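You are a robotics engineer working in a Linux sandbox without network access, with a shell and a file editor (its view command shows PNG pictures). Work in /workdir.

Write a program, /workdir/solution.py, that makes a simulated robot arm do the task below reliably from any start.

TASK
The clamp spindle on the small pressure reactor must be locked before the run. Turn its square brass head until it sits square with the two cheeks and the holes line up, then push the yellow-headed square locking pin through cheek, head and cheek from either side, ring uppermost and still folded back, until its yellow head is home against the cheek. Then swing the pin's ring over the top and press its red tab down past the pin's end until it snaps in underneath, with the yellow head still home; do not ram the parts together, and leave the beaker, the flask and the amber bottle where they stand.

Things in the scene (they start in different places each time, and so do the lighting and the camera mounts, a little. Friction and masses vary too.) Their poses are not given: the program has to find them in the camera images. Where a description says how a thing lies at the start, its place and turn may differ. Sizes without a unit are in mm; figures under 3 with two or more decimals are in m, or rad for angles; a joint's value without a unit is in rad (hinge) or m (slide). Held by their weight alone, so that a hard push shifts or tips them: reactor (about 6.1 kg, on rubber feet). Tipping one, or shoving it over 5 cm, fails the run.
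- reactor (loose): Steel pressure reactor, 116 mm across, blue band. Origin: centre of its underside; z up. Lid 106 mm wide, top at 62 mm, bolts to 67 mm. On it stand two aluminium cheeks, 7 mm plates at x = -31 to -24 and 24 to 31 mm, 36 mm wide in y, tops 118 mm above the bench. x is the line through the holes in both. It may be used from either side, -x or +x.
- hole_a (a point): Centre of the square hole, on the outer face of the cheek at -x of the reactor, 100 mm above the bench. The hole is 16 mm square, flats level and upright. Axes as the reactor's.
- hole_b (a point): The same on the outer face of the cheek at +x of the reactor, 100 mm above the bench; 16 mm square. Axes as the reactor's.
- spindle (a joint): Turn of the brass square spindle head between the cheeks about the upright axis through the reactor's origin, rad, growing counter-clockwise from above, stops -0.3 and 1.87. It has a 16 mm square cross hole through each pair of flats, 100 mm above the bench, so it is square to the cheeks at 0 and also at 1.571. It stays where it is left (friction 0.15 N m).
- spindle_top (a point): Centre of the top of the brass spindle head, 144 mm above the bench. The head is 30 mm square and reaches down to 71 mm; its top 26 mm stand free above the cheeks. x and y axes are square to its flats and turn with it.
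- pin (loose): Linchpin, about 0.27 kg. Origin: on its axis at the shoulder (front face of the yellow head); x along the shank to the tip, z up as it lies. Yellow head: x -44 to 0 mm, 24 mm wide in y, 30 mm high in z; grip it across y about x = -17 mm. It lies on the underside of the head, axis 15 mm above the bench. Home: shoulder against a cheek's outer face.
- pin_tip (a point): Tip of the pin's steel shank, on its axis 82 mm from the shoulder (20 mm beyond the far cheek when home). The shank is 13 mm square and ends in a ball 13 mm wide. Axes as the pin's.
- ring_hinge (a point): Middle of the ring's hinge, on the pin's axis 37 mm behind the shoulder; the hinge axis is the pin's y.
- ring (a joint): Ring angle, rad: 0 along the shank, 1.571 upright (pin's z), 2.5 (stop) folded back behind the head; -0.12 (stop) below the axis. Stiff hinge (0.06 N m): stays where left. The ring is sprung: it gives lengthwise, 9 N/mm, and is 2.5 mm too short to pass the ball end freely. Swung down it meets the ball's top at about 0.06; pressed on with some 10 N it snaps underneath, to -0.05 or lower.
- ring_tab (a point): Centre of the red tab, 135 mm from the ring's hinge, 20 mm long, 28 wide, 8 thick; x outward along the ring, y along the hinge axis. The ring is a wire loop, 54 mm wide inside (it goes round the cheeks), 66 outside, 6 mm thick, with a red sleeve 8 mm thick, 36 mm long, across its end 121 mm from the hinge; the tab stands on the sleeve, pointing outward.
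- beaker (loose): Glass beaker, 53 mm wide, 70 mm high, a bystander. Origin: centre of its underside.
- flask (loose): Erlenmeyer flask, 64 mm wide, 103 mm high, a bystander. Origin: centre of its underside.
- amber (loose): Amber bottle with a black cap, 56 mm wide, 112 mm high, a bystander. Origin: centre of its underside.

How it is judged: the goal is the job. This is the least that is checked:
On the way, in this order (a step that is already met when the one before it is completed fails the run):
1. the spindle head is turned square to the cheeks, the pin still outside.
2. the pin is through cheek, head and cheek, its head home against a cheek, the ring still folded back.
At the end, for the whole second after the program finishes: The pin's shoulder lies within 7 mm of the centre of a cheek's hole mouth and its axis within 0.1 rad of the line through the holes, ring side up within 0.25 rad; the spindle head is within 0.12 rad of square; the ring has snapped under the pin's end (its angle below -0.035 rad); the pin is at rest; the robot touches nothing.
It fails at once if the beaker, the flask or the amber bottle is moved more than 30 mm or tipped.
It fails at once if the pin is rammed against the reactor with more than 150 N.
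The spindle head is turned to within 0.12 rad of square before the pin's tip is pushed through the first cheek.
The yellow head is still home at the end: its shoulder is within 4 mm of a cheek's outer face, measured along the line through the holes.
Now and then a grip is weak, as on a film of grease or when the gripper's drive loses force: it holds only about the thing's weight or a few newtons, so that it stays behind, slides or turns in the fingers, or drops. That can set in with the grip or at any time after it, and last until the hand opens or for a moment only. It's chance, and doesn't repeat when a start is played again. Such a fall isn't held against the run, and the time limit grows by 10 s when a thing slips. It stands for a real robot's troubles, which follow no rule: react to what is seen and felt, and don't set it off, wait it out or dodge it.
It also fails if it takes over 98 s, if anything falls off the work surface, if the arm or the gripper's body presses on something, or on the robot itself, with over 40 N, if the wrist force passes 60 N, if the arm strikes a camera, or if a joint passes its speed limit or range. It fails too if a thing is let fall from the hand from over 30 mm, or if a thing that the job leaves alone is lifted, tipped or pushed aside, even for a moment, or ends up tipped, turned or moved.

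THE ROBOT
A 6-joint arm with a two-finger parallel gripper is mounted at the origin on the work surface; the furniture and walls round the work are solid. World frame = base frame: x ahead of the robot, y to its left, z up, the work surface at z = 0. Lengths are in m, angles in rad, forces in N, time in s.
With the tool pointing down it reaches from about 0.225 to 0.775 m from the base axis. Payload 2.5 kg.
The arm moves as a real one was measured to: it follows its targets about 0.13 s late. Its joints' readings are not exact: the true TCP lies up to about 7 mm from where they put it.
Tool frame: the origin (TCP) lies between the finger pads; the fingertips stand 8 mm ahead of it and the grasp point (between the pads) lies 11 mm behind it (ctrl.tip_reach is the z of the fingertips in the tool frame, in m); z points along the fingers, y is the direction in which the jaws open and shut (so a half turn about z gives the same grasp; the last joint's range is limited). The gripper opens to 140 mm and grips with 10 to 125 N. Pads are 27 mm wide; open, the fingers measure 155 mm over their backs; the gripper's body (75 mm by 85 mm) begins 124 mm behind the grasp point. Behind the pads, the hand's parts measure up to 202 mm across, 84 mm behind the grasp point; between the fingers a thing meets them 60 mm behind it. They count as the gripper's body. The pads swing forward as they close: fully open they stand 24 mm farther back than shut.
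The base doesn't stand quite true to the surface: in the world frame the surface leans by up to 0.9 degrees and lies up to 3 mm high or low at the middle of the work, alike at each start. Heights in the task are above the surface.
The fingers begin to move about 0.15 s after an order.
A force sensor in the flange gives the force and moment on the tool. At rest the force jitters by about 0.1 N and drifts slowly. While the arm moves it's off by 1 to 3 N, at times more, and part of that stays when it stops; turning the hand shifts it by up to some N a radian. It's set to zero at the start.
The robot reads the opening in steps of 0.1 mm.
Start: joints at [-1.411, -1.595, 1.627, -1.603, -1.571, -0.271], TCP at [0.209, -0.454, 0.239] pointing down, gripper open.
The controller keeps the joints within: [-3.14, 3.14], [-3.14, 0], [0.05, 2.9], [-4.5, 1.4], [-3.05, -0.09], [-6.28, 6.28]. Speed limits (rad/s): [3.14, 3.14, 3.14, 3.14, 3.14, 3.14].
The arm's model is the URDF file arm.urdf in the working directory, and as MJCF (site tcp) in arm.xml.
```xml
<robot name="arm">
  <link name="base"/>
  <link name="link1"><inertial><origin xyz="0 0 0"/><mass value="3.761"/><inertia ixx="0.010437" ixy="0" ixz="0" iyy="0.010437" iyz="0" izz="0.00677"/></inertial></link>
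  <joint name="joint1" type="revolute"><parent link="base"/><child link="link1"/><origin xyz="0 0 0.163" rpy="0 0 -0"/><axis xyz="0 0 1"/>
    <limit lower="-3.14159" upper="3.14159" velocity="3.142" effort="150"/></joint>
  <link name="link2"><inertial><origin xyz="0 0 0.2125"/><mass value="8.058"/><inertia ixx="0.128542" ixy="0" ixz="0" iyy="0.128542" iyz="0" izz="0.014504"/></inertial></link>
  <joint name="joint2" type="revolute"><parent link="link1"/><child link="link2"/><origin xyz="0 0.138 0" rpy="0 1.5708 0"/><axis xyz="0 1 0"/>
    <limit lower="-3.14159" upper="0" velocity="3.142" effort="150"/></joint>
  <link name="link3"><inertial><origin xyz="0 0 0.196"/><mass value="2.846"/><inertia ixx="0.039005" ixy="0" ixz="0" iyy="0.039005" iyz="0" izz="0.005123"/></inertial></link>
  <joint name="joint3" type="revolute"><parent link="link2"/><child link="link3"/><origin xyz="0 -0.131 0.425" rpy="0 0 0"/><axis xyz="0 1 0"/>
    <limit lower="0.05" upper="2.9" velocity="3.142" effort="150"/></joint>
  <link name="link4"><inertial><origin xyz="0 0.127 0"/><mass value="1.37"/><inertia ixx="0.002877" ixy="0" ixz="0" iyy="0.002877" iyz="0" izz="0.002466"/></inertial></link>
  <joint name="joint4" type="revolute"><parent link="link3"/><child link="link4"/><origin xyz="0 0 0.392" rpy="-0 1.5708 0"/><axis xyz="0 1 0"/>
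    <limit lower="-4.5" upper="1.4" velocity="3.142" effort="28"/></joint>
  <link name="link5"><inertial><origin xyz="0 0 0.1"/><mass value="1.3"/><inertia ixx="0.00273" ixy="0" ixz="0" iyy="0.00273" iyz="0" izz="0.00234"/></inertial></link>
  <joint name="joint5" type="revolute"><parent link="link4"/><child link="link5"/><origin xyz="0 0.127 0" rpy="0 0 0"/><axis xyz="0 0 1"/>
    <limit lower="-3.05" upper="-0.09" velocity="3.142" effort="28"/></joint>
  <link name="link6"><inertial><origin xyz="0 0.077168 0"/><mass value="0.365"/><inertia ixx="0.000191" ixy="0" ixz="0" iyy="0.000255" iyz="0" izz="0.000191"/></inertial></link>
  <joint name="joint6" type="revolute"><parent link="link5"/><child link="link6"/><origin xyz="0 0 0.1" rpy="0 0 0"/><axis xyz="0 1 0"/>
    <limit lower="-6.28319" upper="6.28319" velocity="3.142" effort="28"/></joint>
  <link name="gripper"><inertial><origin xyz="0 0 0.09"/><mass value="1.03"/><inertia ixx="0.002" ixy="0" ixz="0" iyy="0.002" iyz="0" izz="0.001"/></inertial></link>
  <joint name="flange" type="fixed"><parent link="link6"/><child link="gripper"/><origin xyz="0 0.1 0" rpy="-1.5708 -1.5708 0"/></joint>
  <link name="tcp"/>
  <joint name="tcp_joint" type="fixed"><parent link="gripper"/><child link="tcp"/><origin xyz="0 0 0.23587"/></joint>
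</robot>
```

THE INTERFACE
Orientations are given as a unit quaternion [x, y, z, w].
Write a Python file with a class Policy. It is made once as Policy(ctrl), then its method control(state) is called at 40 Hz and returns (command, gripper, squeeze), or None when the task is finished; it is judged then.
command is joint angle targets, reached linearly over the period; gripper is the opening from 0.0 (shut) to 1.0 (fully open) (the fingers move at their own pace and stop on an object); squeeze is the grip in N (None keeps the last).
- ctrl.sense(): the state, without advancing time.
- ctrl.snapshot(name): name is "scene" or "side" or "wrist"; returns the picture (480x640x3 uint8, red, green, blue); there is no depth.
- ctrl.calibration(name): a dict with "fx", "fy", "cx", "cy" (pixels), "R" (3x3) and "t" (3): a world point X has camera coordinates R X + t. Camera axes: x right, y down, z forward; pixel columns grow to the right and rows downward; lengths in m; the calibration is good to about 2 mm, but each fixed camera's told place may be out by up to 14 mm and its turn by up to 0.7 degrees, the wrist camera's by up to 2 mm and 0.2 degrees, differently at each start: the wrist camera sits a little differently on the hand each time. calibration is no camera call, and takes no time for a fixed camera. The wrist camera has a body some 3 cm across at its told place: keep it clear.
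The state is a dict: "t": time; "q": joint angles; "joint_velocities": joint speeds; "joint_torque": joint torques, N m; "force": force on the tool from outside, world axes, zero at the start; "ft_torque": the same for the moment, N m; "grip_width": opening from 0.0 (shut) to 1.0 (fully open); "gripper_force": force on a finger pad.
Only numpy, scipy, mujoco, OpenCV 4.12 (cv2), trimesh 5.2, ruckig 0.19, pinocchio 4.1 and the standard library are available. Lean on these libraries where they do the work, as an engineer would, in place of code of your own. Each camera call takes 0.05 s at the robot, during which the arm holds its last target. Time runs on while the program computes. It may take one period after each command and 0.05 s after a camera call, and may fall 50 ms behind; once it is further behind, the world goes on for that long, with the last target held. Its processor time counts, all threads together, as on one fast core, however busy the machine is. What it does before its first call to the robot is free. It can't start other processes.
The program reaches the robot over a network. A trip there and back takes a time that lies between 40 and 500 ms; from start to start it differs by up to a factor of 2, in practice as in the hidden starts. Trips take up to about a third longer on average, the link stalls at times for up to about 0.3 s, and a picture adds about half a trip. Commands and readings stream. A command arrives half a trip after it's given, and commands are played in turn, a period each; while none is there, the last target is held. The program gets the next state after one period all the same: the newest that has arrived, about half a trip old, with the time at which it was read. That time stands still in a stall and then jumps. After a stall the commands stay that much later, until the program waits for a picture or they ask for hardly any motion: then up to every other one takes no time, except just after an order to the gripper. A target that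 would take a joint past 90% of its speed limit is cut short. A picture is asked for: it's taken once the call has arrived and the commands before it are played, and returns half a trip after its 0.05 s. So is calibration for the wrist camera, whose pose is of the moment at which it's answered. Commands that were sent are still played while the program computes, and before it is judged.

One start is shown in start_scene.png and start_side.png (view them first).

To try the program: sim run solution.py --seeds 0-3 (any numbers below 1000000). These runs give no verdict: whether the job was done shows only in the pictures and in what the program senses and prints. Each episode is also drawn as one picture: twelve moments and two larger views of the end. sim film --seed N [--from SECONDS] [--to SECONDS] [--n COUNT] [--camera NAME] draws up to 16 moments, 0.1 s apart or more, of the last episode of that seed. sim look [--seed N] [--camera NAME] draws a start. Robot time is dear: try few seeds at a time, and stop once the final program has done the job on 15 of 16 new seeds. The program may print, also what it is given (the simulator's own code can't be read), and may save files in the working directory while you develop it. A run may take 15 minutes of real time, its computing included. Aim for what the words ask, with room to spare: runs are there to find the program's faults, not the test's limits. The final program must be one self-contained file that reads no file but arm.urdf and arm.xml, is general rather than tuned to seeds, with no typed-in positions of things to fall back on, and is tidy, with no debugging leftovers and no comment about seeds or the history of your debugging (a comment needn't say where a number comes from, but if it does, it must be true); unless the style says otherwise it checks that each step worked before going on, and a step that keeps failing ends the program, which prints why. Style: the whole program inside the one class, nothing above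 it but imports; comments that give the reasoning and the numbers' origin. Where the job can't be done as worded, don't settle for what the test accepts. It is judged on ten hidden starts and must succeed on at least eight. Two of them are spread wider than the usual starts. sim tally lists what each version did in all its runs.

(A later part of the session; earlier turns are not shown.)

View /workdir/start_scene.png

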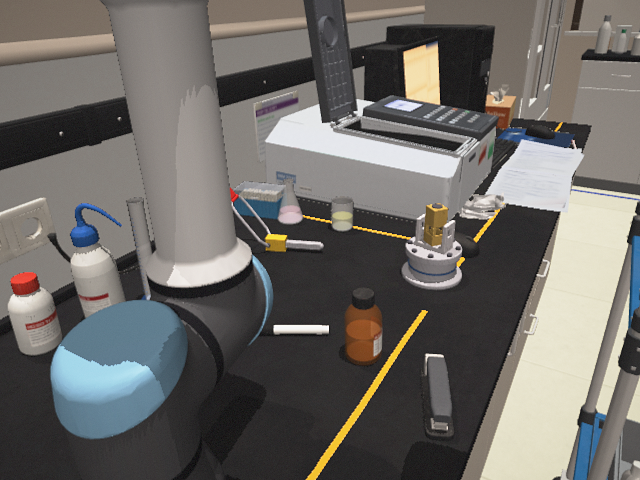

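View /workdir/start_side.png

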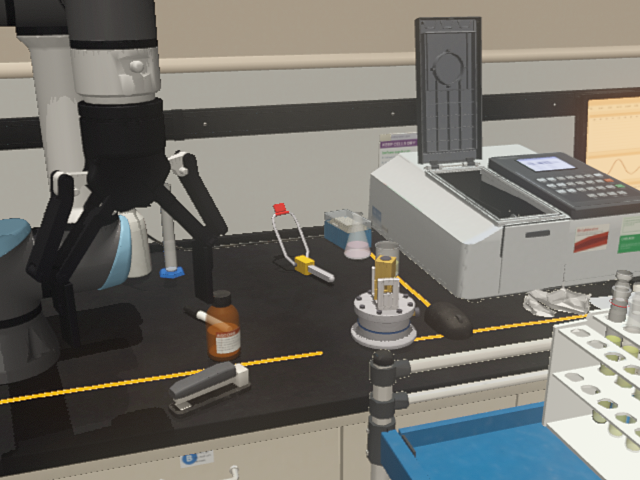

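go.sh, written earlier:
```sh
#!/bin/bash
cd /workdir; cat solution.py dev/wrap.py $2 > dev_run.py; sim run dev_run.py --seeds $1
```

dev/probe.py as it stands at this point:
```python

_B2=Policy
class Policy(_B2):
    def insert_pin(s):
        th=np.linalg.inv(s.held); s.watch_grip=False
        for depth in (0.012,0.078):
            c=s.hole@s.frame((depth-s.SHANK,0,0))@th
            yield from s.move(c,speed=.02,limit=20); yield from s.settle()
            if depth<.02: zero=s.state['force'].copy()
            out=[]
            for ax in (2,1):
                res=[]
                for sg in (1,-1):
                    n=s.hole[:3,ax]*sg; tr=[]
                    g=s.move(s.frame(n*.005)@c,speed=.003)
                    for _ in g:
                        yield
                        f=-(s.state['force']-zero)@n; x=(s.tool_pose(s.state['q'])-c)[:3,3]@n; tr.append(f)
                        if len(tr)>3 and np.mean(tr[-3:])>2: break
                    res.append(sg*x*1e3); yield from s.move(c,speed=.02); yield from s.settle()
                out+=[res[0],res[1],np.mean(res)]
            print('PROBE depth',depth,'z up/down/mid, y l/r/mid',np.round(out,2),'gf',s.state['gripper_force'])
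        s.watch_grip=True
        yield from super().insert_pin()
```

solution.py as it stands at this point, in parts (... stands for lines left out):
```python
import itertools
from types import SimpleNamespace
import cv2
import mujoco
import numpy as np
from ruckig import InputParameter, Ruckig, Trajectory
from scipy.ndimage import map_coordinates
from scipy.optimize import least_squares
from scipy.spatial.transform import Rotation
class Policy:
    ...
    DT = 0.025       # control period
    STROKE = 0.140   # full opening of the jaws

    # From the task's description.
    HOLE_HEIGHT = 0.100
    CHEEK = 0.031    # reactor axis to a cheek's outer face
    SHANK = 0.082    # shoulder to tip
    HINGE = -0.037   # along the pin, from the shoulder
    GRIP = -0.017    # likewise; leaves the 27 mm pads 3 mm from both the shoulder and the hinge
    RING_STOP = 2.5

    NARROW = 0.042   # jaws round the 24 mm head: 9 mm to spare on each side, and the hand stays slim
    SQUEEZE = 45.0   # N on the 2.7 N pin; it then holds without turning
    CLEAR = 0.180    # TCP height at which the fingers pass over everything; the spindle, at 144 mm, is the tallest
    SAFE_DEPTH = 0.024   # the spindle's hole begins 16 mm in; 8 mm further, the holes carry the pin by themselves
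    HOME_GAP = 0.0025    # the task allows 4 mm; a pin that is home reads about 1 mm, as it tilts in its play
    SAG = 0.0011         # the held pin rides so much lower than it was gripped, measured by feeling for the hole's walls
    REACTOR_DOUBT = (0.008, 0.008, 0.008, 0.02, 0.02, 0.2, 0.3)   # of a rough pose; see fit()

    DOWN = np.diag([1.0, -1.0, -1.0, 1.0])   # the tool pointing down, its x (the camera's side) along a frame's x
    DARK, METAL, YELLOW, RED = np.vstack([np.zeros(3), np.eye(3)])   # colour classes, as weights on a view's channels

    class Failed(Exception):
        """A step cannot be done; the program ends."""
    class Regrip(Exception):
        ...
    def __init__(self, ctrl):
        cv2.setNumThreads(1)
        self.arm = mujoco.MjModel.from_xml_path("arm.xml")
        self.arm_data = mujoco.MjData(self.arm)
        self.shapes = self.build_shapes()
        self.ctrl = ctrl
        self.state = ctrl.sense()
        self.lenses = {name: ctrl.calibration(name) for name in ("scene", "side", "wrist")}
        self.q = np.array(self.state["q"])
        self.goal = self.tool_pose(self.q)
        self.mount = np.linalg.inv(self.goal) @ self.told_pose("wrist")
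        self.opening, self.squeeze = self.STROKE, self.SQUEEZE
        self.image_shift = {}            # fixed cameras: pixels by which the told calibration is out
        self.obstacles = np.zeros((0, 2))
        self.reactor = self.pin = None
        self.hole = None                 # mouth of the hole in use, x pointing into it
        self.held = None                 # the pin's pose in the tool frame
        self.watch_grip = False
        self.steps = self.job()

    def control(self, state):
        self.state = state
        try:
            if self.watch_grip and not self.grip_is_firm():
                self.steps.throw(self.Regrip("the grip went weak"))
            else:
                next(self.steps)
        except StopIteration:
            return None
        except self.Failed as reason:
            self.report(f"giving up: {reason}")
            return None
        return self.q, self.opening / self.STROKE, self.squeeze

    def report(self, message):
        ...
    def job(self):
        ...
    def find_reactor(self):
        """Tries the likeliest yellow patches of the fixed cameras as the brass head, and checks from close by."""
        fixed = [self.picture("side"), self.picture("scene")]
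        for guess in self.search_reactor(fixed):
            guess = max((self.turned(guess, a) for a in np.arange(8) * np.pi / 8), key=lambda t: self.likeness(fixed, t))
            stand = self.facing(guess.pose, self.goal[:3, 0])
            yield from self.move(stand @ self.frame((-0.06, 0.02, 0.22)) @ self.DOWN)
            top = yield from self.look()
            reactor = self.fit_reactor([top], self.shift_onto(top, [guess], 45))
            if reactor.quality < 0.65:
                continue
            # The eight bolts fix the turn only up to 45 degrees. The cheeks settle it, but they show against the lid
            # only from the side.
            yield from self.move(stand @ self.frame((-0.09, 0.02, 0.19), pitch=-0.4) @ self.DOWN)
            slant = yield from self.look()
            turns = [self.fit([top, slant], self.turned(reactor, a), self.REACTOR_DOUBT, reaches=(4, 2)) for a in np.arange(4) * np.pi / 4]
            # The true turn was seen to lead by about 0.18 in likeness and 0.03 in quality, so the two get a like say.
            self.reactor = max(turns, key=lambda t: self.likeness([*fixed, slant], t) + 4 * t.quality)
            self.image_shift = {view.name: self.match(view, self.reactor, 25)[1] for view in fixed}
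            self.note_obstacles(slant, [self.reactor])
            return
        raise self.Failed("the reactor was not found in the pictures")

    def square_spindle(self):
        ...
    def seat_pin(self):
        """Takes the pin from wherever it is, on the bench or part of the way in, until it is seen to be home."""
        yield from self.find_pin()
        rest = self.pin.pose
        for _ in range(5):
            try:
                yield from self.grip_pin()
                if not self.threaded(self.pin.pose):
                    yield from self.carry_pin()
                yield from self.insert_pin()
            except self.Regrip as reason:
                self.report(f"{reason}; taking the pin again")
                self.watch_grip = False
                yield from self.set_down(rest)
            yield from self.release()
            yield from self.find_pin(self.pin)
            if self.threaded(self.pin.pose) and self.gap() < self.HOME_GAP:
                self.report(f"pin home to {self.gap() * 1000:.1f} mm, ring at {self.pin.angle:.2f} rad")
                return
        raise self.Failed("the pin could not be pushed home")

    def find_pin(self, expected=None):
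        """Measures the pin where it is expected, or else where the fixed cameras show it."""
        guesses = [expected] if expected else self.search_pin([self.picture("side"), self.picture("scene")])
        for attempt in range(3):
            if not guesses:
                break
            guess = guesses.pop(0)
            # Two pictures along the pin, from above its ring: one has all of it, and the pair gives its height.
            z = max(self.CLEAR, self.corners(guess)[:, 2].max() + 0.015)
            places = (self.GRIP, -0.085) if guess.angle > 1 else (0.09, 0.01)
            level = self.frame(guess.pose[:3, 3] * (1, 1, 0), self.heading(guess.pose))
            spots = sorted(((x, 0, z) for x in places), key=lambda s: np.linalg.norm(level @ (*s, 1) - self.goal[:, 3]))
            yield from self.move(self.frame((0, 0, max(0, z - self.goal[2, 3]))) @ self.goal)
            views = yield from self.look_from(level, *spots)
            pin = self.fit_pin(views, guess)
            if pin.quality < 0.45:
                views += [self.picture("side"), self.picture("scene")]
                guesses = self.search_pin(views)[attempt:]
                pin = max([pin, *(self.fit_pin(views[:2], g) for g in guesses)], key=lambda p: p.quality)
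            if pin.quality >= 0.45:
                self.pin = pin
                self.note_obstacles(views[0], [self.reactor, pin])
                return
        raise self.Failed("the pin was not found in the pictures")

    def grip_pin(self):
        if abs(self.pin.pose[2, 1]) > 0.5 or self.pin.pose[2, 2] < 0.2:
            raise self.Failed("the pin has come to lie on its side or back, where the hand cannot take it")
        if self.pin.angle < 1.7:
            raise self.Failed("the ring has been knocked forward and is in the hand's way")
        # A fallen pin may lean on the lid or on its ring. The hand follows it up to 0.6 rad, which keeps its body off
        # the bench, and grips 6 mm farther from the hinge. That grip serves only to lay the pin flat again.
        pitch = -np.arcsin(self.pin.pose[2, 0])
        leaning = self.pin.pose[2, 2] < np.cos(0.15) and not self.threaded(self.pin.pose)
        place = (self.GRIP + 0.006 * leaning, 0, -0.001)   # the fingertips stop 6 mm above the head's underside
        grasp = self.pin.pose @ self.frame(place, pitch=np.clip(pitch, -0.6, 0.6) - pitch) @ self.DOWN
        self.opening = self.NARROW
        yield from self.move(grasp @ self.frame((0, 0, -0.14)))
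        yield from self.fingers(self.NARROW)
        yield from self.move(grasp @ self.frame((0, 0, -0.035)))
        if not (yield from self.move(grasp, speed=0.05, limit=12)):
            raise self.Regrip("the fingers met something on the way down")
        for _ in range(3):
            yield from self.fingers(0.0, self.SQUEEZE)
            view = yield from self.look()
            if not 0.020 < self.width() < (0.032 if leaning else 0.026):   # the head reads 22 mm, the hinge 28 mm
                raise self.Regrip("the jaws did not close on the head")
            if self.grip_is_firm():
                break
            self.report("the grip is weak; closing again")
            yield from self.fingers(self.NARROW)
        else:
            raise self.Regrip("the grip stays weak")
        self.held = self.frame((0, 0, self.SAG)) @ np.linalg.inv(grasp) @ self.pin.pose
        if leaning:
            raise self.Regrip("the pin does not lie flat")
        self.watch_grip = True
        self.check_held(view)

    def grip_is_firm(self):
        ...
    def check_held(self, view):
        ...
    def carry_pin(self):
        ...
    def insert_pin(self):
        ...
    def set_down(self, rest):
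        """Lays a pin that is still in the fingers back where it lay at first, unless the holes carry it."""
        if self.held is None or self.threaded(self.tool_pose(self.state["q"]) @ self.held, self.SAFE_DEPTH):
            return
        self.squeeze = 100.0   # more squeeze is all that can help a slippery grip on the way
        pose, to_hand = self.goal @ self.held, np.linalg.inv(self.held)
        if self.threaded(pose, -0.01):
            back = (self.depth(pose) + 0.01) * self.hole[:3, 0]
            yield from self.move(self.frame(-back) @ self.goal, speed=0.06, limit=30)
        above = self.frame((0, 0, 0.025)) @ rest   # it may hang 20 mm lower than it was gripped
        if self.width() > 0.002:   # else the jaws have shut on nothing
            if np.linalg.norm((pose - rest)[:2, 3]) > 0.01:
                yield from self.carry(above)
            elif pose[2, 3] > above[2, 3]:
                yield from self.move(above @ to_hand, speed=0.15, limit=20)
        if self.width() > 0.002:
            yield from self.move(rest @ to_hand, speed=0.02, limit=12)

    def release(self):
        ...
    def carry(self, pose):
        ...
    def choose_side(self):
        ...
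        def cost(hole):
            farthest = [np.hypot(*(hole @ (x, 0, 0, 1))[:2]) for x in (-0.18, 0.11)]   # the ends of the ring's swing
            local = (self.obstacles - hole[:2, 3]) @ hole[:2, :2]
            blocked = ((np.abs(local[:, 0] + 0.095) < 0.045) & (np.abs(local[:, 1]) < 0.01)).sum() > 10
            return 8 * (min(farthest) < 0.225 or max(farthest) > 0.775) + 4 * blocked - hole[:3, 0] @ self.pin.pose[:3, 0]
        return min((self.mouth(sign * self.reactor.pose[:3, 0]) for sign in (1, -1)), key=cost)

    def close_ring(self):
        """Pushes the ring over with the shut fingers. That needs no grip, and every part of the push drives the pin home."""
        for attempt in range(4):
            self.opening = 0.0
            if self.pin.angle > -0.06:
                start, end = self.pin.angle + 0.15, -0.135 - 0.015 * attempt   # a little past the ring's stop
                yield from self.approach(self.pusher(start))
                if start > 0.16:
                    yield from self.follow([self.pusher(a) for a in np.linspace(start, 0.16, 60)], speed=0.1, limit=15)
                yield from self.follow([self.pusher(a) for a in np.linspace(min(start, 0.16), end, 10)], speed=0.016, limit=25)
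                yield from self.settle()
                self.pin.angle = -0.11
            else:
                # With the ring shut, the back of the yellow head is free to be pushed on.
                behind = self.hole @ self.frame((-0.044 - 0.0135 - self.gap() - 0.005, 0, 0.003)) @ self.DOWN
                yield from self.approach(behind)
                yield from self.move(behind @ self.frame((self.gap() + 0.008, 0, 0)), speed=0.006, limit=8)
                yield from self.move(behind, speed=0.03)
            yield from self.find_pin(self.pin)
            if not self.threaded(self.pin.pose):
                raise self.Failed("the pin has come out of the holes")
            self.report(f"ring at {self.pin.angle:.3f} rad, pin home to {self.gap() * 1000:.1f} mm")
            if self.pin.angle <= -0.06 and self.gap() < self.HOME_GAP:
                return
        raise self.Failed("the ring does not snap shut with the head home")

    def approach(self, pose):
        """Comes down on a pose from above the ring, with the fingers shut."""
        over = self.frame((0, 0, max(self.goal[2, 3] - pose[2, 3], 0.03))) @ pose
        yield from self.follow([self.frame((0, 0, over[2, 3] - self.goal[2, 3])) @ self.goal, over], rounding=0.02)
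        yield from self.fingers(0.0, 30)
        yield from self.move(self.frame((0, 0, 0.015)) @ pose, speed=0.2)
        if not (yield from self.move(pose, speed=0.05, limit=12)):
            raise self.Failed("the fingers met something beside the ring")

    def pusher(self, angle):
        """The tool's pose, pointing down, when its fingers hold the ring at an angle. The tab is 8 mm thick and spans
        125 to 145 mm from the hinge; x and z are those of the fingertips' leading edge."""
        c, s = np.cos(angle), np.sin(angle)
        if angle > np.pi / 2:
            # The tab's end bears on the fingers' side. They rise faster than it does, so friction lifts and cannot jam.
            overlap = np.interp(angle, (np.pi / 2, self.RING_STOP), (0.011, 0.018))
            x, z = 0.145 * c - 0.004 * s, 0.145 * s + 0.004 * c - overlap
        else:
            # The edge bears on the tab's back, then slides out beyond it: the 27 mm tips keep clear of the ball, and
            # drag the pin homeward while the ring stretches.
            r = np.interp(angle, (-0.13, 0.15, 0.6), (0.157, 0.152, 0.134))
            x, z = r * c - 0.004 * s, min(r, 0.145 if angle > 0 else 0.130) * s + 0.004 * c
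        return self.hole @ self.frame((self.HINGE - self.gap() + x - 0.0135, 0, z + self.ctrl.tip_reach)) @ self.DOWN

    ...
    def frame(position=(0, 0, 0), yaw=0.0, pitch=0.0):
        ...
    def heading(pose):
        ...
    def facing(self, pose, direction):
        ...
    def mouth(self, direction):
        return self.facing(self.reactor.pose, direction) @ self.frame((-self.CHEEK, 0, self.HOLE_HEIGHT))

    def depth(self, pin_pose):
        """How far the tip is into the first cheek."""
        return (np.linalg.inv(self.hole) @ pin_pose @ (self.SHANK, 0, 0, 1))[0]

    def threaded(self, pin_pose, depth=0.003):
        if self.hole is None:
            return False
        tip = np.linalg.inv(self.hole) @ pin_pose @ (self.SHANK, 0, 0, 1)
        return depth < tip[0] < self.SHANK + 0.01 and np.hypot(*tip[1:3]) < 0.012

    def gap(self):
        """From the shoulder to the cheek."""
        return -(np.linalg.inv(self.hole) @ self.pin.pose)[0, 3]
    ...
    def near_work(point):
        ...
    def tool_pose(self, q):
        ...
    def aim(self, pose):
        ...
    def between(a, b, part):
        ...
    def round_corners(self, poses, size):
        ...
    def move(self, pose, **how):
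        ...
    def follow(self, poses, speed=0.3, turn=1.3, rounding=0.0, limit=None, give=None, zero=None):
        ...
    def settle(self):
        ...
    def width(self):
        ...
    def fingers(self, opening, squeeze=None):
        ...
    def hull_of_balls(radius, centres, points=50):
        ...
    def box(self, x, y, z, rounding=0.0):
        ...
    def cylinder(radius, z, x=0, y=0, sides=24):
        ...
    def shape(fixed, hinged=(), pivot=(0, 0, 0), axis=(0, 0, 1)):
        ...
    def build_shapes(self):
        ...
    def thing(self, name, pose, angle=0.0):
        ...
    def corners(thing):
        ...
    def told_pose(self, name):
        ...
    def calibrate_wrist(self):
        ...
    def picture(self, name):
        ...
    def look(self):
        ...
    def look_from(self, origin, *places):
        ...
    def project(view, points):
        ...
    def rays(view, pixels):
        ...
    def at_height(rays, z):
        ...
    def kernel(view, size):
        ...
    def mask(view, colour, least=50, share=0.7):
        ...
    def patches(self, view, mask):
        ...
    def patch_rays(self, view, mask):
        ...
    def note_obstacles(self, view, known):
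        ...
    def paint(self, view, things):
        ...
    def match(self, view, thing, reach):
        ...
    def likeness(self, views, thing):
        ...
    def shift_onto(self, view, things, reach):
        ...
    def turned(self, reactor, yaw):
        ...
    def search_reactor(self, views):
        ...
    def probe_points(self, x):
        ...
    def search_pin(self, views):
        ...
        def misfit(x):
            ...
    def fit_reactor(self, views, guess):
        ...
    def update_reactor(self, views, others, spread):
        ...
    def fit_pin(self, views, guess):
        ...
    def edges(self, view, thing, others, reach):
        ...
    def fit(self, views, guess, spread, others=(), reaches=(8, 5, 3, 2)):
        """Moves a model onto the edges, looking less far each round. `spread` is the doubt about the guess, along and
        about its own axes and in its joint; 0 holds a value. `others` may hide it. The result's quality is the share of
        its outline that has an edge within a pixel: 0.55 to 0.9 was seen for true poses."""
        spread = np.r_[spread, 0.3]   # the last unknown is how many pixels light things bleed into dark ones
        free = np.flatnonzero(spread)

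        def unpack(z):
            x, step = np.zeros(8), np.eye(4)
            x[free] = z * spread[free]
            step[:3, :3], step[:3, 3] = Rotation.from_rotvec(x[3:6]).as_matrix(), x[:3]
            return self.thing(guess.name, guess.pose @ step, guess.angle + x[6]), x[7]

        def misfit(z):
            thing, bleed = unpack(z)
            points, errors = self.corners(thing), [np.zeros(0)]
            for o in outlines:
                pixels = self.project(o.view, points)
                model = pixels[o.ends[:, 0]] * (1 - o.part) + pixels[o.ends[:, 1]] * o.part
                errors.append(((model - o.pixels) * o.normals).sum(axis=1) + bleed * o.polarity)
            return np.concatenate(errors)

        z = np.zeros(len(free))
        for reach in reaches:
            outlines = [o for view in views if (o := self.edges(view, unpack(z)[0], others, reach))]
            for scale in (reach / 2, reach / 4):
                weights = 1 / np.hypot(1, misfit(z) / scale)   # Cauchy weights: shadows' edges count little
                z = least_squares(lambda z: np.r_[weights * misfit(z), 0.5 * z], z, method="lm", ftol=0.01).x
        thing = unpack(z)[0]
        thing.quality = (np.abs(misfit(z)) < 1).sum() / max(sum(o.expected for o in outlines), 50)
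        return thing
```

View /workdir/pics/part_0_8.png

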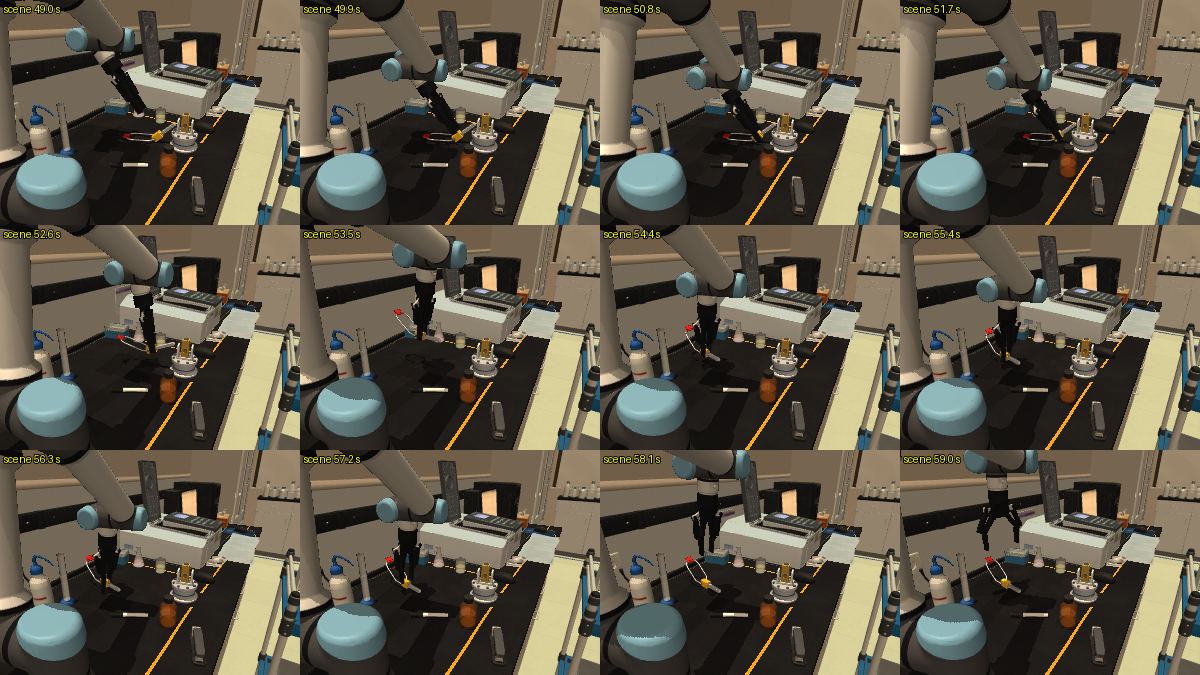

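```bash
cd /workdir; cat > dev/obs.py <<'E'
import pickle,glob,numpy as np,cv2,sys
ims=[]
for f in sys.argv[1:]:
    r=pickle.load(open(f,'rb')); im=np.full((480,480,3),255,np.uint8); P=lambda p:(int((p[0]-.1)*600),int((.5-p[1])*600))
    for p in r['obstacles']: cv2.circle(im,P(p),1,(0,0,255),-1)
    H=r['hole']; c=(H@(.031,0,0,1))[:2]; cv2.circle(im,P(c),35,(0,0,0))
    for s in (1,-1): cv2.line(im,P(c+s*.081*H[:2,0]),P(c+s*.171*H[:2,0]),(255,0,0),12)
    T=[x for x in r['fits'] if x['name']=='pin'][0]['pose']; cv2.line(im,P(T@(-.15,0,0,1)),P(T@(.08,0,0,1)),(0,160,0),2)
    cv2.putText(im,f,(5,20),0,.6,(0,0,0)); ims.append(im)
    w=np.array([(l[0]['grip_width']*140,l[0]['gripper_force']) for l in r['log'] if l[2]==0 and 40<l[0]['gripper_force']<60]); print(f,np.unique(w[:,0].round(1),return_counts=True))
while len(ims)%4: ims.append(ims[0]*0)
cv2.imwrite('m.png',np.vstack([np.hstack(ims[i:i+4]) for i in range(0,len(ims),4)]))
E
python dev/obs.py data/{s3,s6,s7,s9,lean8,r_785184,r_834493,r_880357,r_978434,pr2,pr4,pr5}.pk
```

View /workdir/m.png

```text
data/s3.pk (array([22.1]), array([407]))
data/s6.pk (array([22.1]), array([408]))
data/s7.pk (array([22.1]), array([420]))
data/s9.pk (array([22.1]), array([606]))
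data/lean8.pk (array([22.1, 27.4, 27.6, 27.8, 28. , 28.1, 28.2, 28.3, 28.9]), array([236,  10,   1,   8,   2,  18,   2,   1,   1]))
data/r_785184.pk (array([22.1]), array([423]))
data/r_834493.pk (array([22.1]), array([465]))
data/r_880357.pk (array([22.1]), array([517]))
data/r_978434.pk (array([22.1]), array([651]))
data/pr2.pk (array([21.9, 22.1]), array([789, 111]))
data/pr4.pk (array([22.1]), array([1067]))
data/pr5.pk (array([22.1]), array([992]))
```

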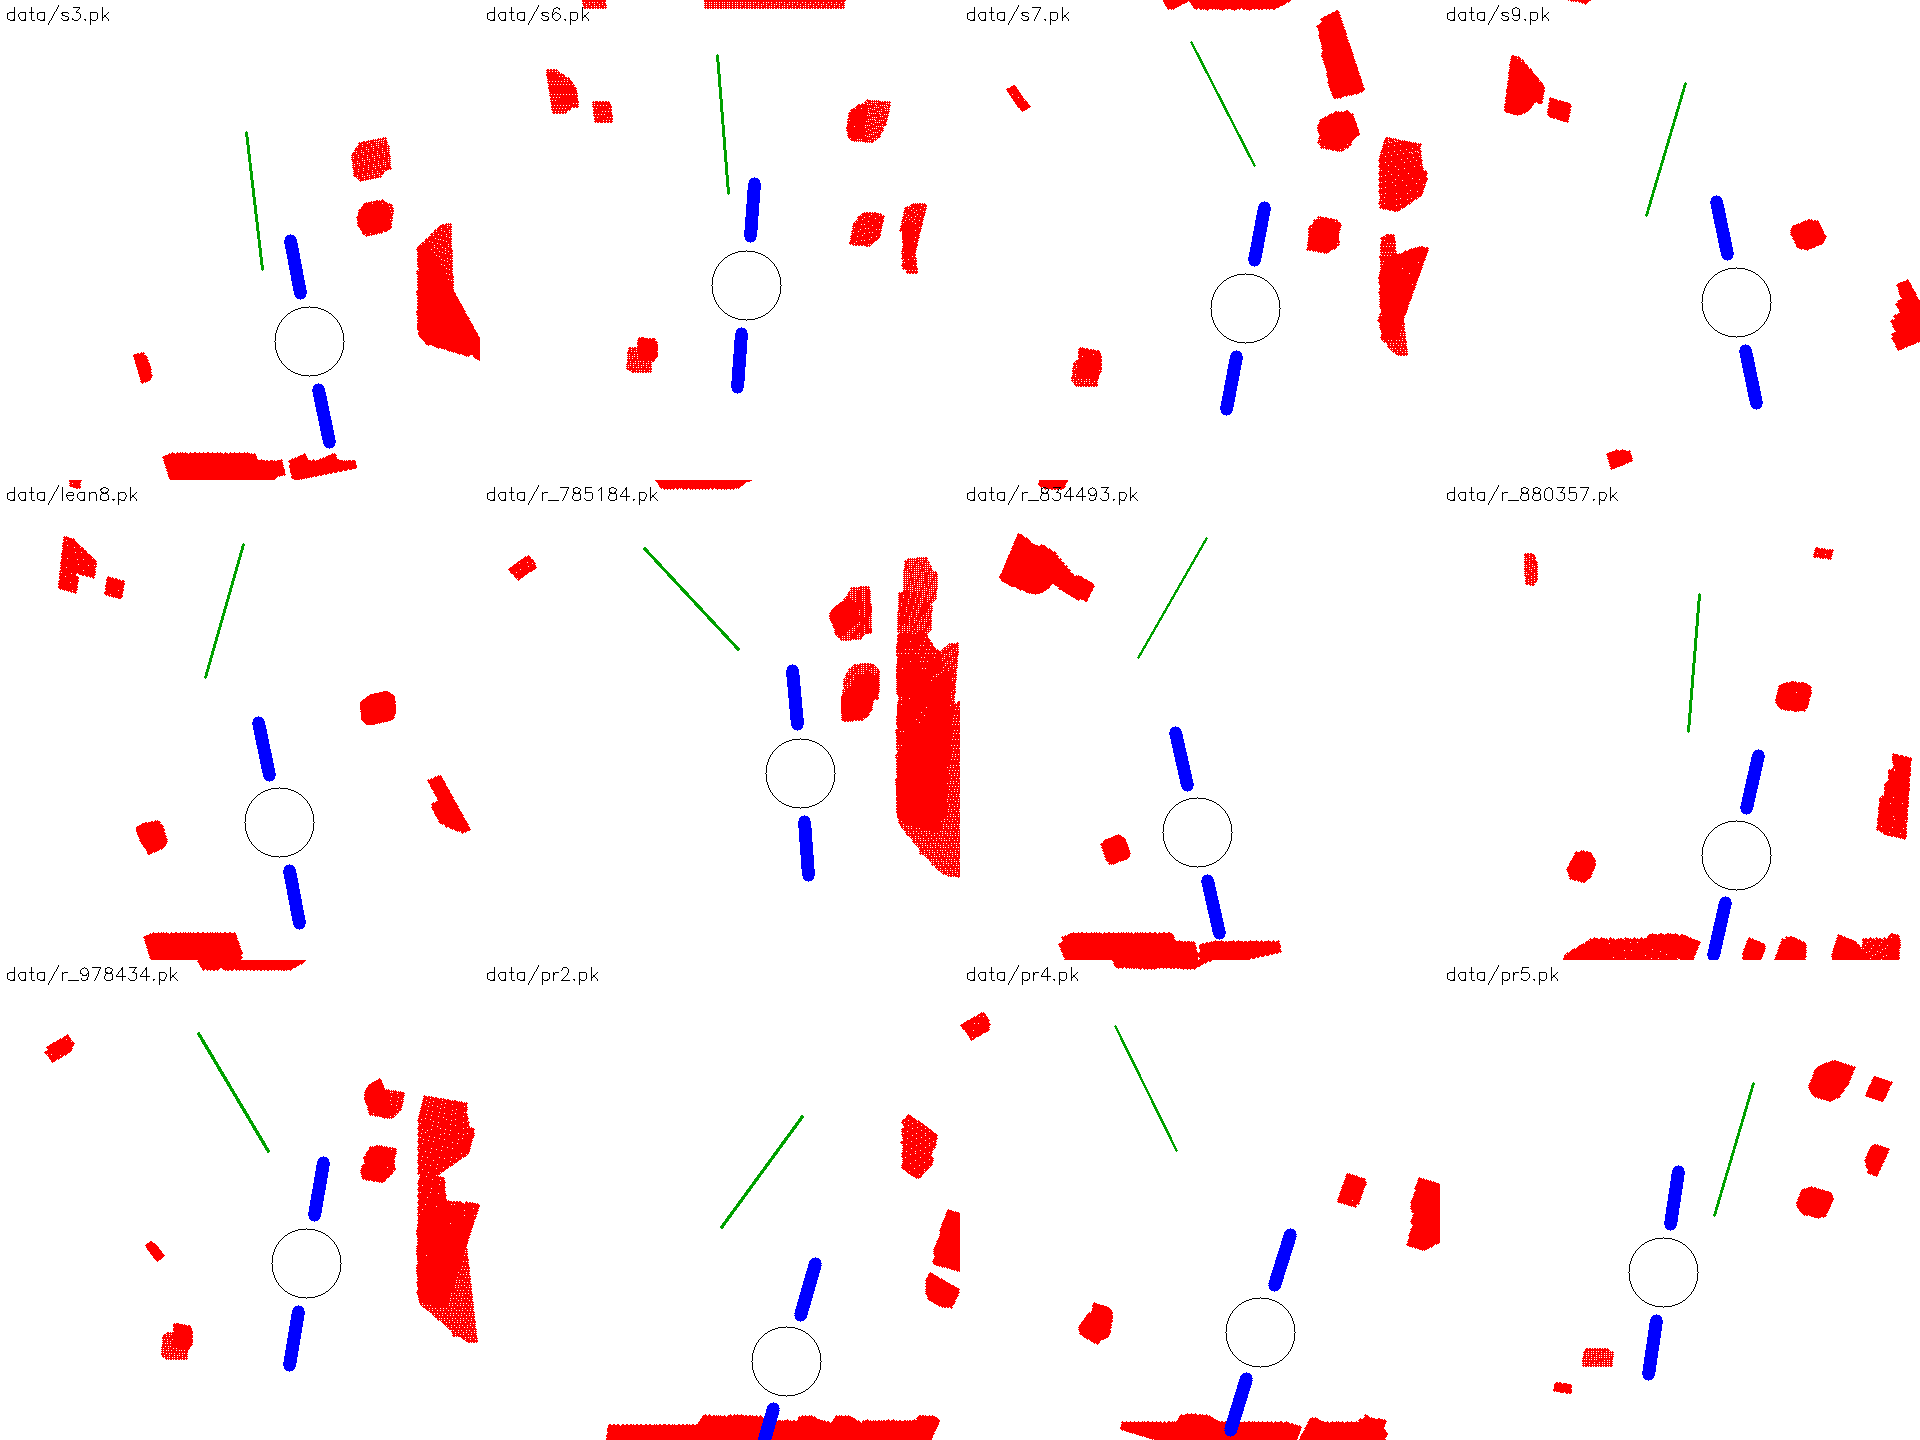

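```bash
cd /workdir; python - <<'E'
s=open('solution.py').read()
def rep(a,b):
    global s
    assert s.count(a)==1,(s.count(a),a); s=s.replace(a,b)
rep('''            guess = max((self.turned(guess, a) for a in np.arange(8) * np.pi / 8), key=lambda t: self.likeness(fixed, t))
            stand = self.facing(guess.pose, self.goal[:3, 0])
''','''            # The hand faces across the arm, so that leaning it back takes no more reach.
            x, y = guess.pose[:2, 3]
            stand = self.facing(self.frame((x, y, 0), np.arctan2(x, -y)), self.goal[:3, 0])
''')
rep('''        self.watch_grip = False
        self.steps = self.job()''','''        self.firm_width = None           # the jaws' width at the grip, for as long as the grip is watched
        self.steps = self.job()''')
rep('''            if self.watch_grip and not self.grip_is_firm():
                self.steps.throw(self.Regrip("the grip went weak"))
            else:''','''            # A slip may be over before the next reading, but it leaves the pads deeper on the head: 0.5 mm was seen for
            # a slide of 4 mm, while a sound grip reads the same to 0.1 mm throughout.
            if self.firm_width and not (self.grip_is_firm() and abs(self.width() - self.firm_width) < 0.00035):
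                self.steps.throw(self.Regrip("the grip has slipped"))
            else:''')
rep('''                self.watch_grip = False
                yield from self.set_down(rest)''','''                self.firm_width = None
                yield from self.set_down(rest)''')
rep("        self.watch_grip = True\n","        self.firm_width = self.width()\n")
rep("        self.watch_grip = False\n        yield from self.settle()","        self.firm_width = None\n        yield from self.settle()")
rep('''            yield from self.move(rest @ to_hand, speed=0.02, limit=12)
''','''            self.squeeze = 15.0   # the bench can then push it back in the fingers, and not against the arm
            yield from self.move(self.frame((0, 0, 0.002)) @ rest @ to_hand, speed=0.014, limit=6)
''')
rep('''            z = max(self.CLEAR, self.corners(guess)[:, 2].max() + 0.015)
            places = (self.GRIP, -0.085) if guess.angle > 1 else (0.09, 0.01)
''','''            # On the bench the hand does not go behind the head, where the wall may be.
            z = max(0.2, self.corners(guess)[:, 2].max() + 0.015)
            places = (0.09, 0.01) if guess.angle < 1 else (self.GRIP, -0.085 if self.threaded(guess.pose) else 0.055)
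''')
rep('''            views = yield from self.look_from(level, *spots)
            pin = self.fit_pin(views, guess)
            if pin.quality < 0.45:''','''            views = yield from self.look_from(level, *spots)
            pin = self.fit_pin(views, guess)
            if pin.quality < 0.38:   # true poses were seen at 0.49 and over, false ones up to 0.26''')
rep("            if pin.quality >= 0.45:\n                self.pin = pin\n                self.note_obstacles(views[0], [self.reactor, pin])","            if pin.quality >= 0.38:\n                self.pin = pin\n                for view in views[:2]:\n                    self.note_obstacles(view, [self.reactor, pin])")
rep('''    def threaded(self, pin_pose, depth=0.003):
        if self.hole is None:
            return False
''','''    def threaded(self, pin_pose, depth=0.012):
        """Whether the pin lies along the holes with its tip so far in."""
        if self.hole is None or pin_pose[:3, 0] @ self.hole[:3, 0] < 0.9:
            return False
''')
rep("0.55 to 0.9 was seen for true poses","0.5 to 0.9 was seen for true poses")
open('solution.py','w').write(s)
E
sed -i 's/s.watch_grip=False/s.firm_width=None/; /s.watch_grip=True/d' dev/probe.py; dev/go.sh 14-17 dev/probe.py | grep -v "printed\|drawn"
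```

```text
seed 14: ran (64.83 s, 2.46 s of it while the program computed)
  peaks (forces smoothed over 0.04 s; joint_speed as a share of its limit): {'wrist_N': 13.63, 'joint_speed': 0.47}
     14.1 s: spindle square to 0.004 rad
     18.2   #9 pin v[9, 10] q=0.76 at [588.  163.9  17.2] yaw -2.062 tilt [ 0.003 -0.004] ang 2.344 | d [ 0.1 -0.6 -4.5] [-0.077  0.029  0.034]
     18.2   #10 pin v[9, 10] q=0.77 at [588.1 163.9  16.9] yaw -2.063 tilt [-0.002 -0.01 ] ang 2.352 | d [-0.   0.   0.8] [-0.  0. -0.]
              pin quality 0.77
    PROBE depth 0.012 z up/down/mid, y l/r/mid [ 1.53 -2.29 -0.38  1.71 -1.98 -0.13] gf 46.07222557067871
    PROBE depth 0.078 z up/down/mid, y l/r/mid [ 0.89 -2.32 -0.72  1.19 -2.11 -0.46] gf 46.07156574726105
     46.6   inserted: pin in hole frame [ 0.247 -0.146 -0.422] F [-11.27   -0.762  -0.996]
     50.5   #14 pin v[13, 14] q=0.73 at [650.2  65.8  99.1] yaw -1.315 tilt [-0.008  0.034] ang 2.415 | d [0.1 0.3 0.5] [-0.005  0.004  0.004]
              pin quality 0.73
     50.5 s: pin home to 1.3 mm, ring at 2.42 rad
     63.3   #17 pin v[15, 16] q=0.63 at [649.7  65.   99.6] yaw -1.322 tilt [-0.007  0.035] ang -0.118 | d [0.1 0.2 0.7] [-0.007  0.003 -0.004]
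              pin quality 0.63
     63.3 s: ring at -0.118 rad, pin home to 0.5 mm
    saved data/r_007455.pk
seed 15: ran (63.43 s, 2.74 s of it while the program computed)
  peaks (forces smoothed over 0.04 s; joint_speed as a share of its limit): {'wrist_N': 13.11, 'joint_speed': 0.53}
     14.3 s: spindle square to 0.005 rad
     17.9   #9 pin v[9, 10] q=0.73 at [473.  151.5  18. ] yaw -2.032 tilt [0.007 0.008] ang 2.216 | d [ 0.3  2.9 -0.1] [-0.01  -0.007  0.051]
     17.9   #10 pin v[9, 10] q=0.73 at [473.1 151.5  17.2] yaw -2.030 tilt [-0.002 -0.015] ang 2.239 | d [-0.   0.1  1. ] [0.    0.    0.003]
              pin quality 0.73
    PROBE depth 0.012 z up/down/mid, y l/r/mid [ 2.   -1.84  0.08  1.64 -2.07 -0.22] gf 45.89227130827567
    PROBE depth 0.078 z up/down/mid, y l/r/mid [ 1.76 -1.47  0.15  1.2  -2.03 -0.42] gf 45.871121395630325
     45.3   inserted: pin in hole frame [-0.352 -0.157 -0.2  ] F [-10.469   0.912  -1.367]
     49.3   #14 pin v[13, 14] q=0.64 at [578.6 128.   99.9] yaw -1.505 tilt [-0.003  0.027] ang 2.296 | d [0.  0.4 0.8] [-0.002  0.006  0.005]
              pin quality 0.64
     49.3 s: pin home to 1.2 mm, ring at 2.30 rad
     61.9   #17 pin v[15, 16] q=0.69 at [577.8 126.9 100.7] yaw -1.513 tilt [-0.012  0.03 ] ang -0.122 | d [ 0.2 -0.   0.9] [ 0.008  0.003 -0.003]
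              pin quality 0.69
     61.9 s: ring at -0.122 rad, pin home to 0.4 mm
    saved data/r_970215.pk
seed 16: ran (64.46 s, 2.46 s of it while the program computed)
  peaks (forces smoothed over 0.04 s; joint_speed as a share of its limit): {'wrist_N': 12.58, 'joint_speed': 0.33}
     13.1 s: spindle square to 0.005 rad
     16.9   #9 pin v[9, 10] q=0.76 at [529.6 262.5  20.7] yaw -1.153 tilt [-0.007  0.009] ang 2.403 | d [ 4.3 -0.4  2.1] [-0.073 -0.026 -0.019]
     16.9   #10 pin v[9, 10] q=0.75 at [529.6 262.6  19.9] yaw -1.153 tilt [ 0.001 -0.01 ] ang 2.422 | d [-0.   0.   3.2] [-0. -0.  0.]
              pin quality 0.75
     20.5 s: the grip is weak; closing again
    PROBE depth 0.012 z up/down/mid, y l/r/mid [ 3.18 -0.75  1.21  1.35 -2.17 -0.41] gf 45.76446712017059
    PROBE depth 0.078 z up/down/mid, y l/r/mid [ 2.48 -0.67  0.9   0.97 -2.29 -0.66] gf 45.75153708457947
     46.3   inserted: pin in hole frame [ 0.489 -0.198 -0.369] F [-10.201  -2.859  -0.893]
     50.0   #14 pin v[14, 15] q=0.61 at [561.4 -68.4  97.6] yaw -1.626 tilt [0.005 0.026] ang 2.523 | d [0.1 0.6 0.8] [-0.002  0.012  0.006]
              pin quality 0.61
     50.0 s: pin home to 1.3 mm, ring at 2.52 rad
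     62.9   #17 pin v[16, 17] q=0.61 at [560.6 -69.2  98.1] yaw -1.634 tilt [0.01  0.035] ang -0.116 | d [0.1 0.4 0.9] [-0.006  0.004 -0.004]
              pin quality 0.61
     62.9 s: ring at -0.116 rad, pin home to 0.5 mm
    saved data/r_881892.pk
seed 17: ran (64.84 s, 2.75 s of it while the program computed)
  peaks (forces smoothed over 0.04 s; joint_speed as a share of its limit): {'wrist_N': 13.58, 'joint_speed': 0.56}
     13.9 s: spindle square to 0.006 rad
     18.1   #9 pin v[9, 10] q=0.78 at [452.6 249.9  19. ] yaw -1.267 tilt [-0.003  0.005] ang 2.145 | d [ 6.  -0.5 10.4] [0.017 0.097 0.005]
     18.1   #10 pin v[9, 10] q=0.78 at [452.6 249.9  18.5] yaw -1.267 tilt [ 0.002 -0.009] ang 2.159 | d [-0.   0.   1.8] [ 0.    -0.     0.001]
              pin quality 0.77
    PROBE depth 0.012 z up/down/mid, y l/r/mid [ 1.26 -2.57 -0.66  1.65 -2.02 -0.19] gf 45.48104703426361
    PROBE depth 0.078 z up/down/mid, y l/r/mid [ 0.53 -2.65 -1.06  1.08 -2.16 -0.54] gf 45.47691822052002
     46.3   inserted: pin in hole frame [ 0.179 -0.179 -0.282] F [-10.596   0.997   0.26 ]
     50.7   #14 pin v[13, 14] q=0.68 at [563.4 -43.7  97.8] yaw -1.661 tilt [0.004 0.032] ang 2.218 | d [0.1 0.2 0.8] [0.001 0.007 0.002]
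              pin quality 0.68
     50.7 s: pin home to 1.3 mm, ring at 2.22 rad
     63.3   #17 pin v[15, 16] q=0.63 at [562.6 -44.5  98.6] yaw -1.670 tilt [0.005 0.035] ang -0.115 | d [0.1 0.1 0.9] [ 0.001  0.005 -0.009]
              pin quality 0.63
     63.3 s: ring at -0.115 rad, pin home to 0.4 mm
    saved data/r_668433.pk
4 run
```

```bash
cd /workdir; python - <<'E'
s=open('solution.py').read()
def rep(a,b):
    global s
    assert s.count(a)==1,(s.count(a),a); s=s.replace(a,b)
a=s.index('    def find_pin'); b=s.index('    def grip_pin')
s=s[:a]+'''    def find_pin(self, expected=None):
        """Measures the pin from above where it is expected, or else where the cameras show it."""
        guesses = [expected] if expected else self.search_pin([self.picture(name) for name in self.lenses])
        for attempt in range(4):
            if not guesses:
                break
            # Two pictures along the pin, from above its ring: one has all of it, and the pair gives its height.
            # On the bench the hand does not go behind the head, where the wall may be.
            guess = guesses[0]
            z = max(0.2, self.corners(guess)[:, 2].max() + 0.015)
            along = (0.09, 0.01) if guess.angle < 1 else (self.GRIP, -0.085 if self.threaded(guess.pose) else 0.055)
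            level = self.frame(guess.pose[:3, 3] * (1, 1, 0), self.heading(guess.pose))
            places = sorted(((x, 0, z) for x in along), key=lambda p: np.linalg.norm(level @ (*p, 1) - self.goal[:, 3]))
            yield from self.move(self.frame((0, 0, max(0, z - self.goal[2, 3]))) @ self.goal)
            views = yield from self.look_from(level, *places)
            pin = self.fit_pin(views, guess)
            if pin.quality < self.PIN_QUALITY:
                found = self.search_pin([*views, self.picture("side"), self.picture("scene")])
                pin = max([pin, *(self.fit_pin(views, g) for g in found)], key=lambda p: p.quality)
                guesses = found[attempt:]
            if pin.quality >= self.PIN_QUALITY:
                if np.linalg.norm((pin.pose - guess.pose)[:2, 3]) < 0.06:
                    self.pin = pin
                    for view in views:
                        self.note_obstacles(view, [self.reactor, pin])
                    return
                guesses = [pin]   # seen only from afar, which is too rough to grip by
        raise self.Failed("the pin was not found in the pictures")

'''+s[b:]
rep('''    REACTOR_DOUBT =''','''    PIN_QUALITY = 0.38   # fits to the true pose were seen at 0.49 and over, misses at up to 0.26
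    REACTOR_DOUBT =''')
a=s.index('    def close_ring'); b=s.index('    def approach')
s=s[:a]+'''    def close_ring(self):
        """Until the ring is seen under the ball (the task asks for -0.035 rad) and the head is seen home."""
        for attempt in range(4):
            self.opening = 0.0
            if self.pin.angle > self.SNAPPED:
                yield from self.swing_ring(-0.135 - 0.015 * attempt)   # just past its stop, and 2 mm more at each retry
            else:
                yield from self.nudge_home()
            yield from self.find_pin(self.pin)
            if not self.threaded(self.pin.pose):
                raise self.Failed("the pin has come out of the holes")
            self.report(f"ring at {self.pin.angle:.3f} rad, pin home to {self.gap() * 1000:.1f} mm")
            if self.pin.angle <= self.SNAPPED and self.gap() < self.HOME_GAP:
                return
        raise self.Failed("the ring does not snap shut with the head home")

    def swing_ring(self, end):
        """Pushes the ring over with the shut fingers. That needs no grip, and all along it drives the pin homeward."""
        angles = np.linspace(self.pin.angle + 0.15, end, 80)
        path = np.array([self.pusher(a) for a in angles])
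        free = angles > 0.16   # it meets the ball at 0.06, or at 0.11 with the pin tilted in its play
        yield from self.approach(path[0])
        if not free.any() or (yield from self.follow(path[free], speed=0.1, limit=15)):
            yield from self.follow(path[~free], speed=0.016, limit=25)   # the snap takes some 10 N
        yield from self.settle()
        reached = angles[np.linalg.norm((path - self.goal)[:, :3, 3], axis=1).argmin()]
        self.pin.angle = max(reached, -0.11)

    def nudge_home(self):
        """With the ring shut, the back of the 44 mm head is free to be pushed on."""
        behind = self.hole @ self.frame((-self.gap() - 0.044 - self.HALF_PAD - 0.005, 0, 0.003)) @ self.DOWN
        yield from self.approach(behind)
        yield from self.move(behind @ self.frame((self.gap() + 0.008, 0, 0)), speed=0.006, limit=8)
        yield from self.move(behind, speed=0.03)
        self.pin.pose = self.hole

'''+s[b:]
rep("self.gap() + x - 0.0135","self.gap() + x - self.HALF_PAD")
rep("    RING_STOP = 2.5\n","    RING_STOP = 2.5\n    HALF_PAD = 0.0135\n")
rep("    SAG =","    SNAPPED = -0.06      # ring angle; it reads about -0.12, its stop, after the snap\n    SAG =")
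rep('''"""Until the ring is seen under the ball (the task asks for -0.035 rad) and the head is seen home."""''','''"""Goes on until the ring is seen under the ball and the head is seen home."""''')
open('solution.py','w').write(s)
E
cat > dev/fault2.py <<'E'

_B2=Policy
class Policy(_B2):
    n=0; m=0; g=0
    def swing_ring(s,end):
        s.n+=1
        yield from super().swing_ring(0.08 if s.n==1 else end)
        if s.n==1: s.pin.angle=-.11
    def find_pin(s,e=None):
        yield from super().find_pin(e)
        if s.n==2 and not s.g: s.g=1; s.pin.pose=s.pin.pose@s.frame((-.003,0,0))
    def move(s,pose,**k):
        if k.get('turn')==.7:
            s.m+=1
            if s.m==1: pose=s.between(s.goal,pose,.8)
        return (yield from super().move(pose,**k))
E
dev/go.sh 18 dev/fault2.py | grep -v "printed"; sed "s/@M@/lid/" dev/fault_t.py > dev/fault.py; dev/go.sh 19 dev/fault.py | grep -v "printed\|pin quality"
```

```text
seed 18: ran (71.48 s, 2.77 s of it while the program computed)
  peaks (forces smoothed over 0.04 s; joint_speed as a share of its limit): {'wrist_N': 13.96, 'joint_speed': 0.33}
     19.9 s: spindle square to 0.002 rad
     23.8   #11 pin v[12, 13] q=0.79 at [486.1 247.4  18.9] yaw -1.480 tilt [-0.001  0.008] ang 2.177 | d [-2.7  3.7 -7.9] [0.13  0.116 0.036]
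     23.8   #12 pin v[12, 13] q=0.80 at [486.1 247.4  18.3] yaw -1.479 tilt [ 0.    -0.009] ang 2.193 | d [-0.   0.1  1.3] [ 0.    -0.     0.001]
              pin quality 0.80
     37.3   inserted: pin in hole frame [-0.033 -0.232 -0.276] F [-11.173   1.522  -2.762]
     41.4   #16 pin v[16, 17] q=0.75 at [569.2 -27.6  98. ] yaw -1.857 tilt [0.015 0.033] ang 2.253 | d [0.1 0.  0.5] [-0.002  0.004  0.005]
              pin quality 0.75
     41.4 s: pin home to 1.4 mm, ring at 2.25 rad
     51.6   #19 pin v[18, 19] q=0.67 at [568.3 -28.3  98.7] yaw -1.864 tilt [0.023 0.028] ang 0.072 | d [ 0.2 -0.1  0.7] [-0.011  0.006 -0.002]
              pin quality 0.67
     51.6 s: ring at 0.072 rad, pin home to 0.6 mm
     61.2   #22 pin v[20, 21] q=0.63 at [568.1 -28.3  98.8] yaw -1.863 tilt [0.013 0.03 ] ang -0.116 | d [ 0.1 -0.4  0.9] [-0.001  0.008 -0.001]
              pin quality 0.63
     61.2 s: ring at -0.116 rad, pin home to 3.5 mm
     69.9   #25 pin v[22, 23] q=0.62 at [568.1 -28.5  98.7] yaw -1.863 tilt [0.011 0.029] ang -0.118 | d [ 0.2 -0.3  0.9] [ 0.001  0.009 -0.001]
              pin quality 0.62
     69.9 s: ring at -0.118 rad, pin home to 0.4 mm
    saved data/r_773225.pk
seed 18 drawn, picture: /workdir/pics/film_34_18.png
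1 run
seed 19: ran (92.04 s, 4.42 s of it while the program computed)
  peaks (forces smoothed over 0.04 s; joint_speed as a share of its limit): {'wrist_N': 16.96, 'joint_speed': 0.53}
     15.2 s: spindle square to 0.004 rad
     19.7   #9 pin v[10, 11] q=0.79 at [583.9 230.6  18.8] yaw -1.557 tilt [ 0.002 -0.011] ang 2.477 | d [ 3.3 -1.   1.1] [ 0.02   0.072 -0.021]
     19.7   #10 pin v[10, 11] q=0.79 at [583.9 230.6  19. ] yaw -1.557 tilt [ 0.    -0.008] ang 2.474 | d [0.  0.  2.6] [ 0.    -0.    -0.001]
     25.2 INJECT lid
     25.5 s: the grip has slipped; taking the pin again
     32.0   #11 pin v[13, 14] q=0.01 at [604.6 241.5  47.7] yaw -1.593 tilt [ 0.018 -0.092] ang 2.441 | d [-3.   2.   3.7] [-0.021  0.083  0.045]
     32.7   #12 pin v[13, 14] q=0.79 at [675.7  97.5  43.2] yaw -1.858 tilt [0.228 0.719] ang 2.340 | d [ 2.6 -1.  10.3] [-0.16  -0.225  0.06 ]
     32.7   #13 pin v[13, 14] q=0.78 at [675.8  97.5  43.2] yaw -1.858 tilt [0.229 0.719] ang 2.340 | d [ 2.  -0.6  8.7] [-0.164 -0.213  0.059]
     32.7   #14 pin v[13, 14] q=0.67 at [676.9  99.9  45.3] yaw -1.841 tilt [0.249 0.775] ang 2.238 | d [10.  -7.8  2.8] [-0.07   0.021 -0.019]
     32.7   #15 pin v[13, 14] q=0.79 at [675.7  97.5  43.2] yaw -1.858 tilt [0.228 0.719] ang 2.339 | d [ 9.5 -2.8  3.4] [-0.164  0.026  0.069]
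     36.2   #16 pin v[17, 18] q=0.71 at [675.1  97.7  41.4] yaw -1.862 tilt [0.225 0.724] ang 2.333 | d [-2.   0.2 -0.5] [ 0.005 -0.005 -0.003]
     40.0 s: the pin does not lie flat; taking the pin again
     48.9   #17 pin v[20, 21] q=0.79 at [584.2 225.2  18.5] yaw -1.549 tilt [ 0.001 -0.006] ang 2.422 | d [ 0.   0.6 -2.2] [ 0.    -0.002  0.009]
     48.9   #18 pin v[20, 21] q=0.78 at [584.2 225.2  18.4] yaw -1.549 tilt [ 0.    -0.008] ang 2.423 | d [-0.   0.   2.1] [-0. -0. -0.]
     52.6 s: the pin has slid in the fingers; taking the pin again
     57.8   #19 pin v[23, 24] q=0.79 at [584.2 229.7  18.9] yaw -1.556 tilt [ 0.001 -0.002] ang 2.451 | d [ 0.  -0.3 -1.8] [-0.    -0.006  0.001]
     57.8   #20 pin v[23, 24] q=0.78 at [584.2 229.7  18.6] yaw -1.557 tilt [ 0.    -0.008] ang 2.455 | d [-0.   0.   2.2] [-0. -0. -0.]
     61.5 s: the grip is weak; closing again
     73.0   inserted: pin in hole frame [ 0.842 -0.245 -0.319] F [-10.365   1.524  -5.112]
     77.0   #24 pin v[28, 29] q=0.63 at [644.2   3.   98.3] yaw -1.883 tilt [0.007 0.033] ang 2.518 | d [ 0.1 -0.2  0.6] [ 0.006  0.007 -0.003]
     77.0 s: pin home to 1.3 mm, ring at 2.52 rad
     90.4   #27 pin v[30, 31] q=0.63 at [643.6   2.4  98.6] yaw -1.884 tilt [0.012 0.033] ang -0.116 | d [ 0.1 -0.4  0.9] [ 0.001  0.005 -0.005]
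     90.4 s: ring at -0.116 rad, pin home to 0.4 mm
    saved data/r_869449.pk
seed 19 drawn, picture: /workdir/pics/film_35_19.png
1 run
```

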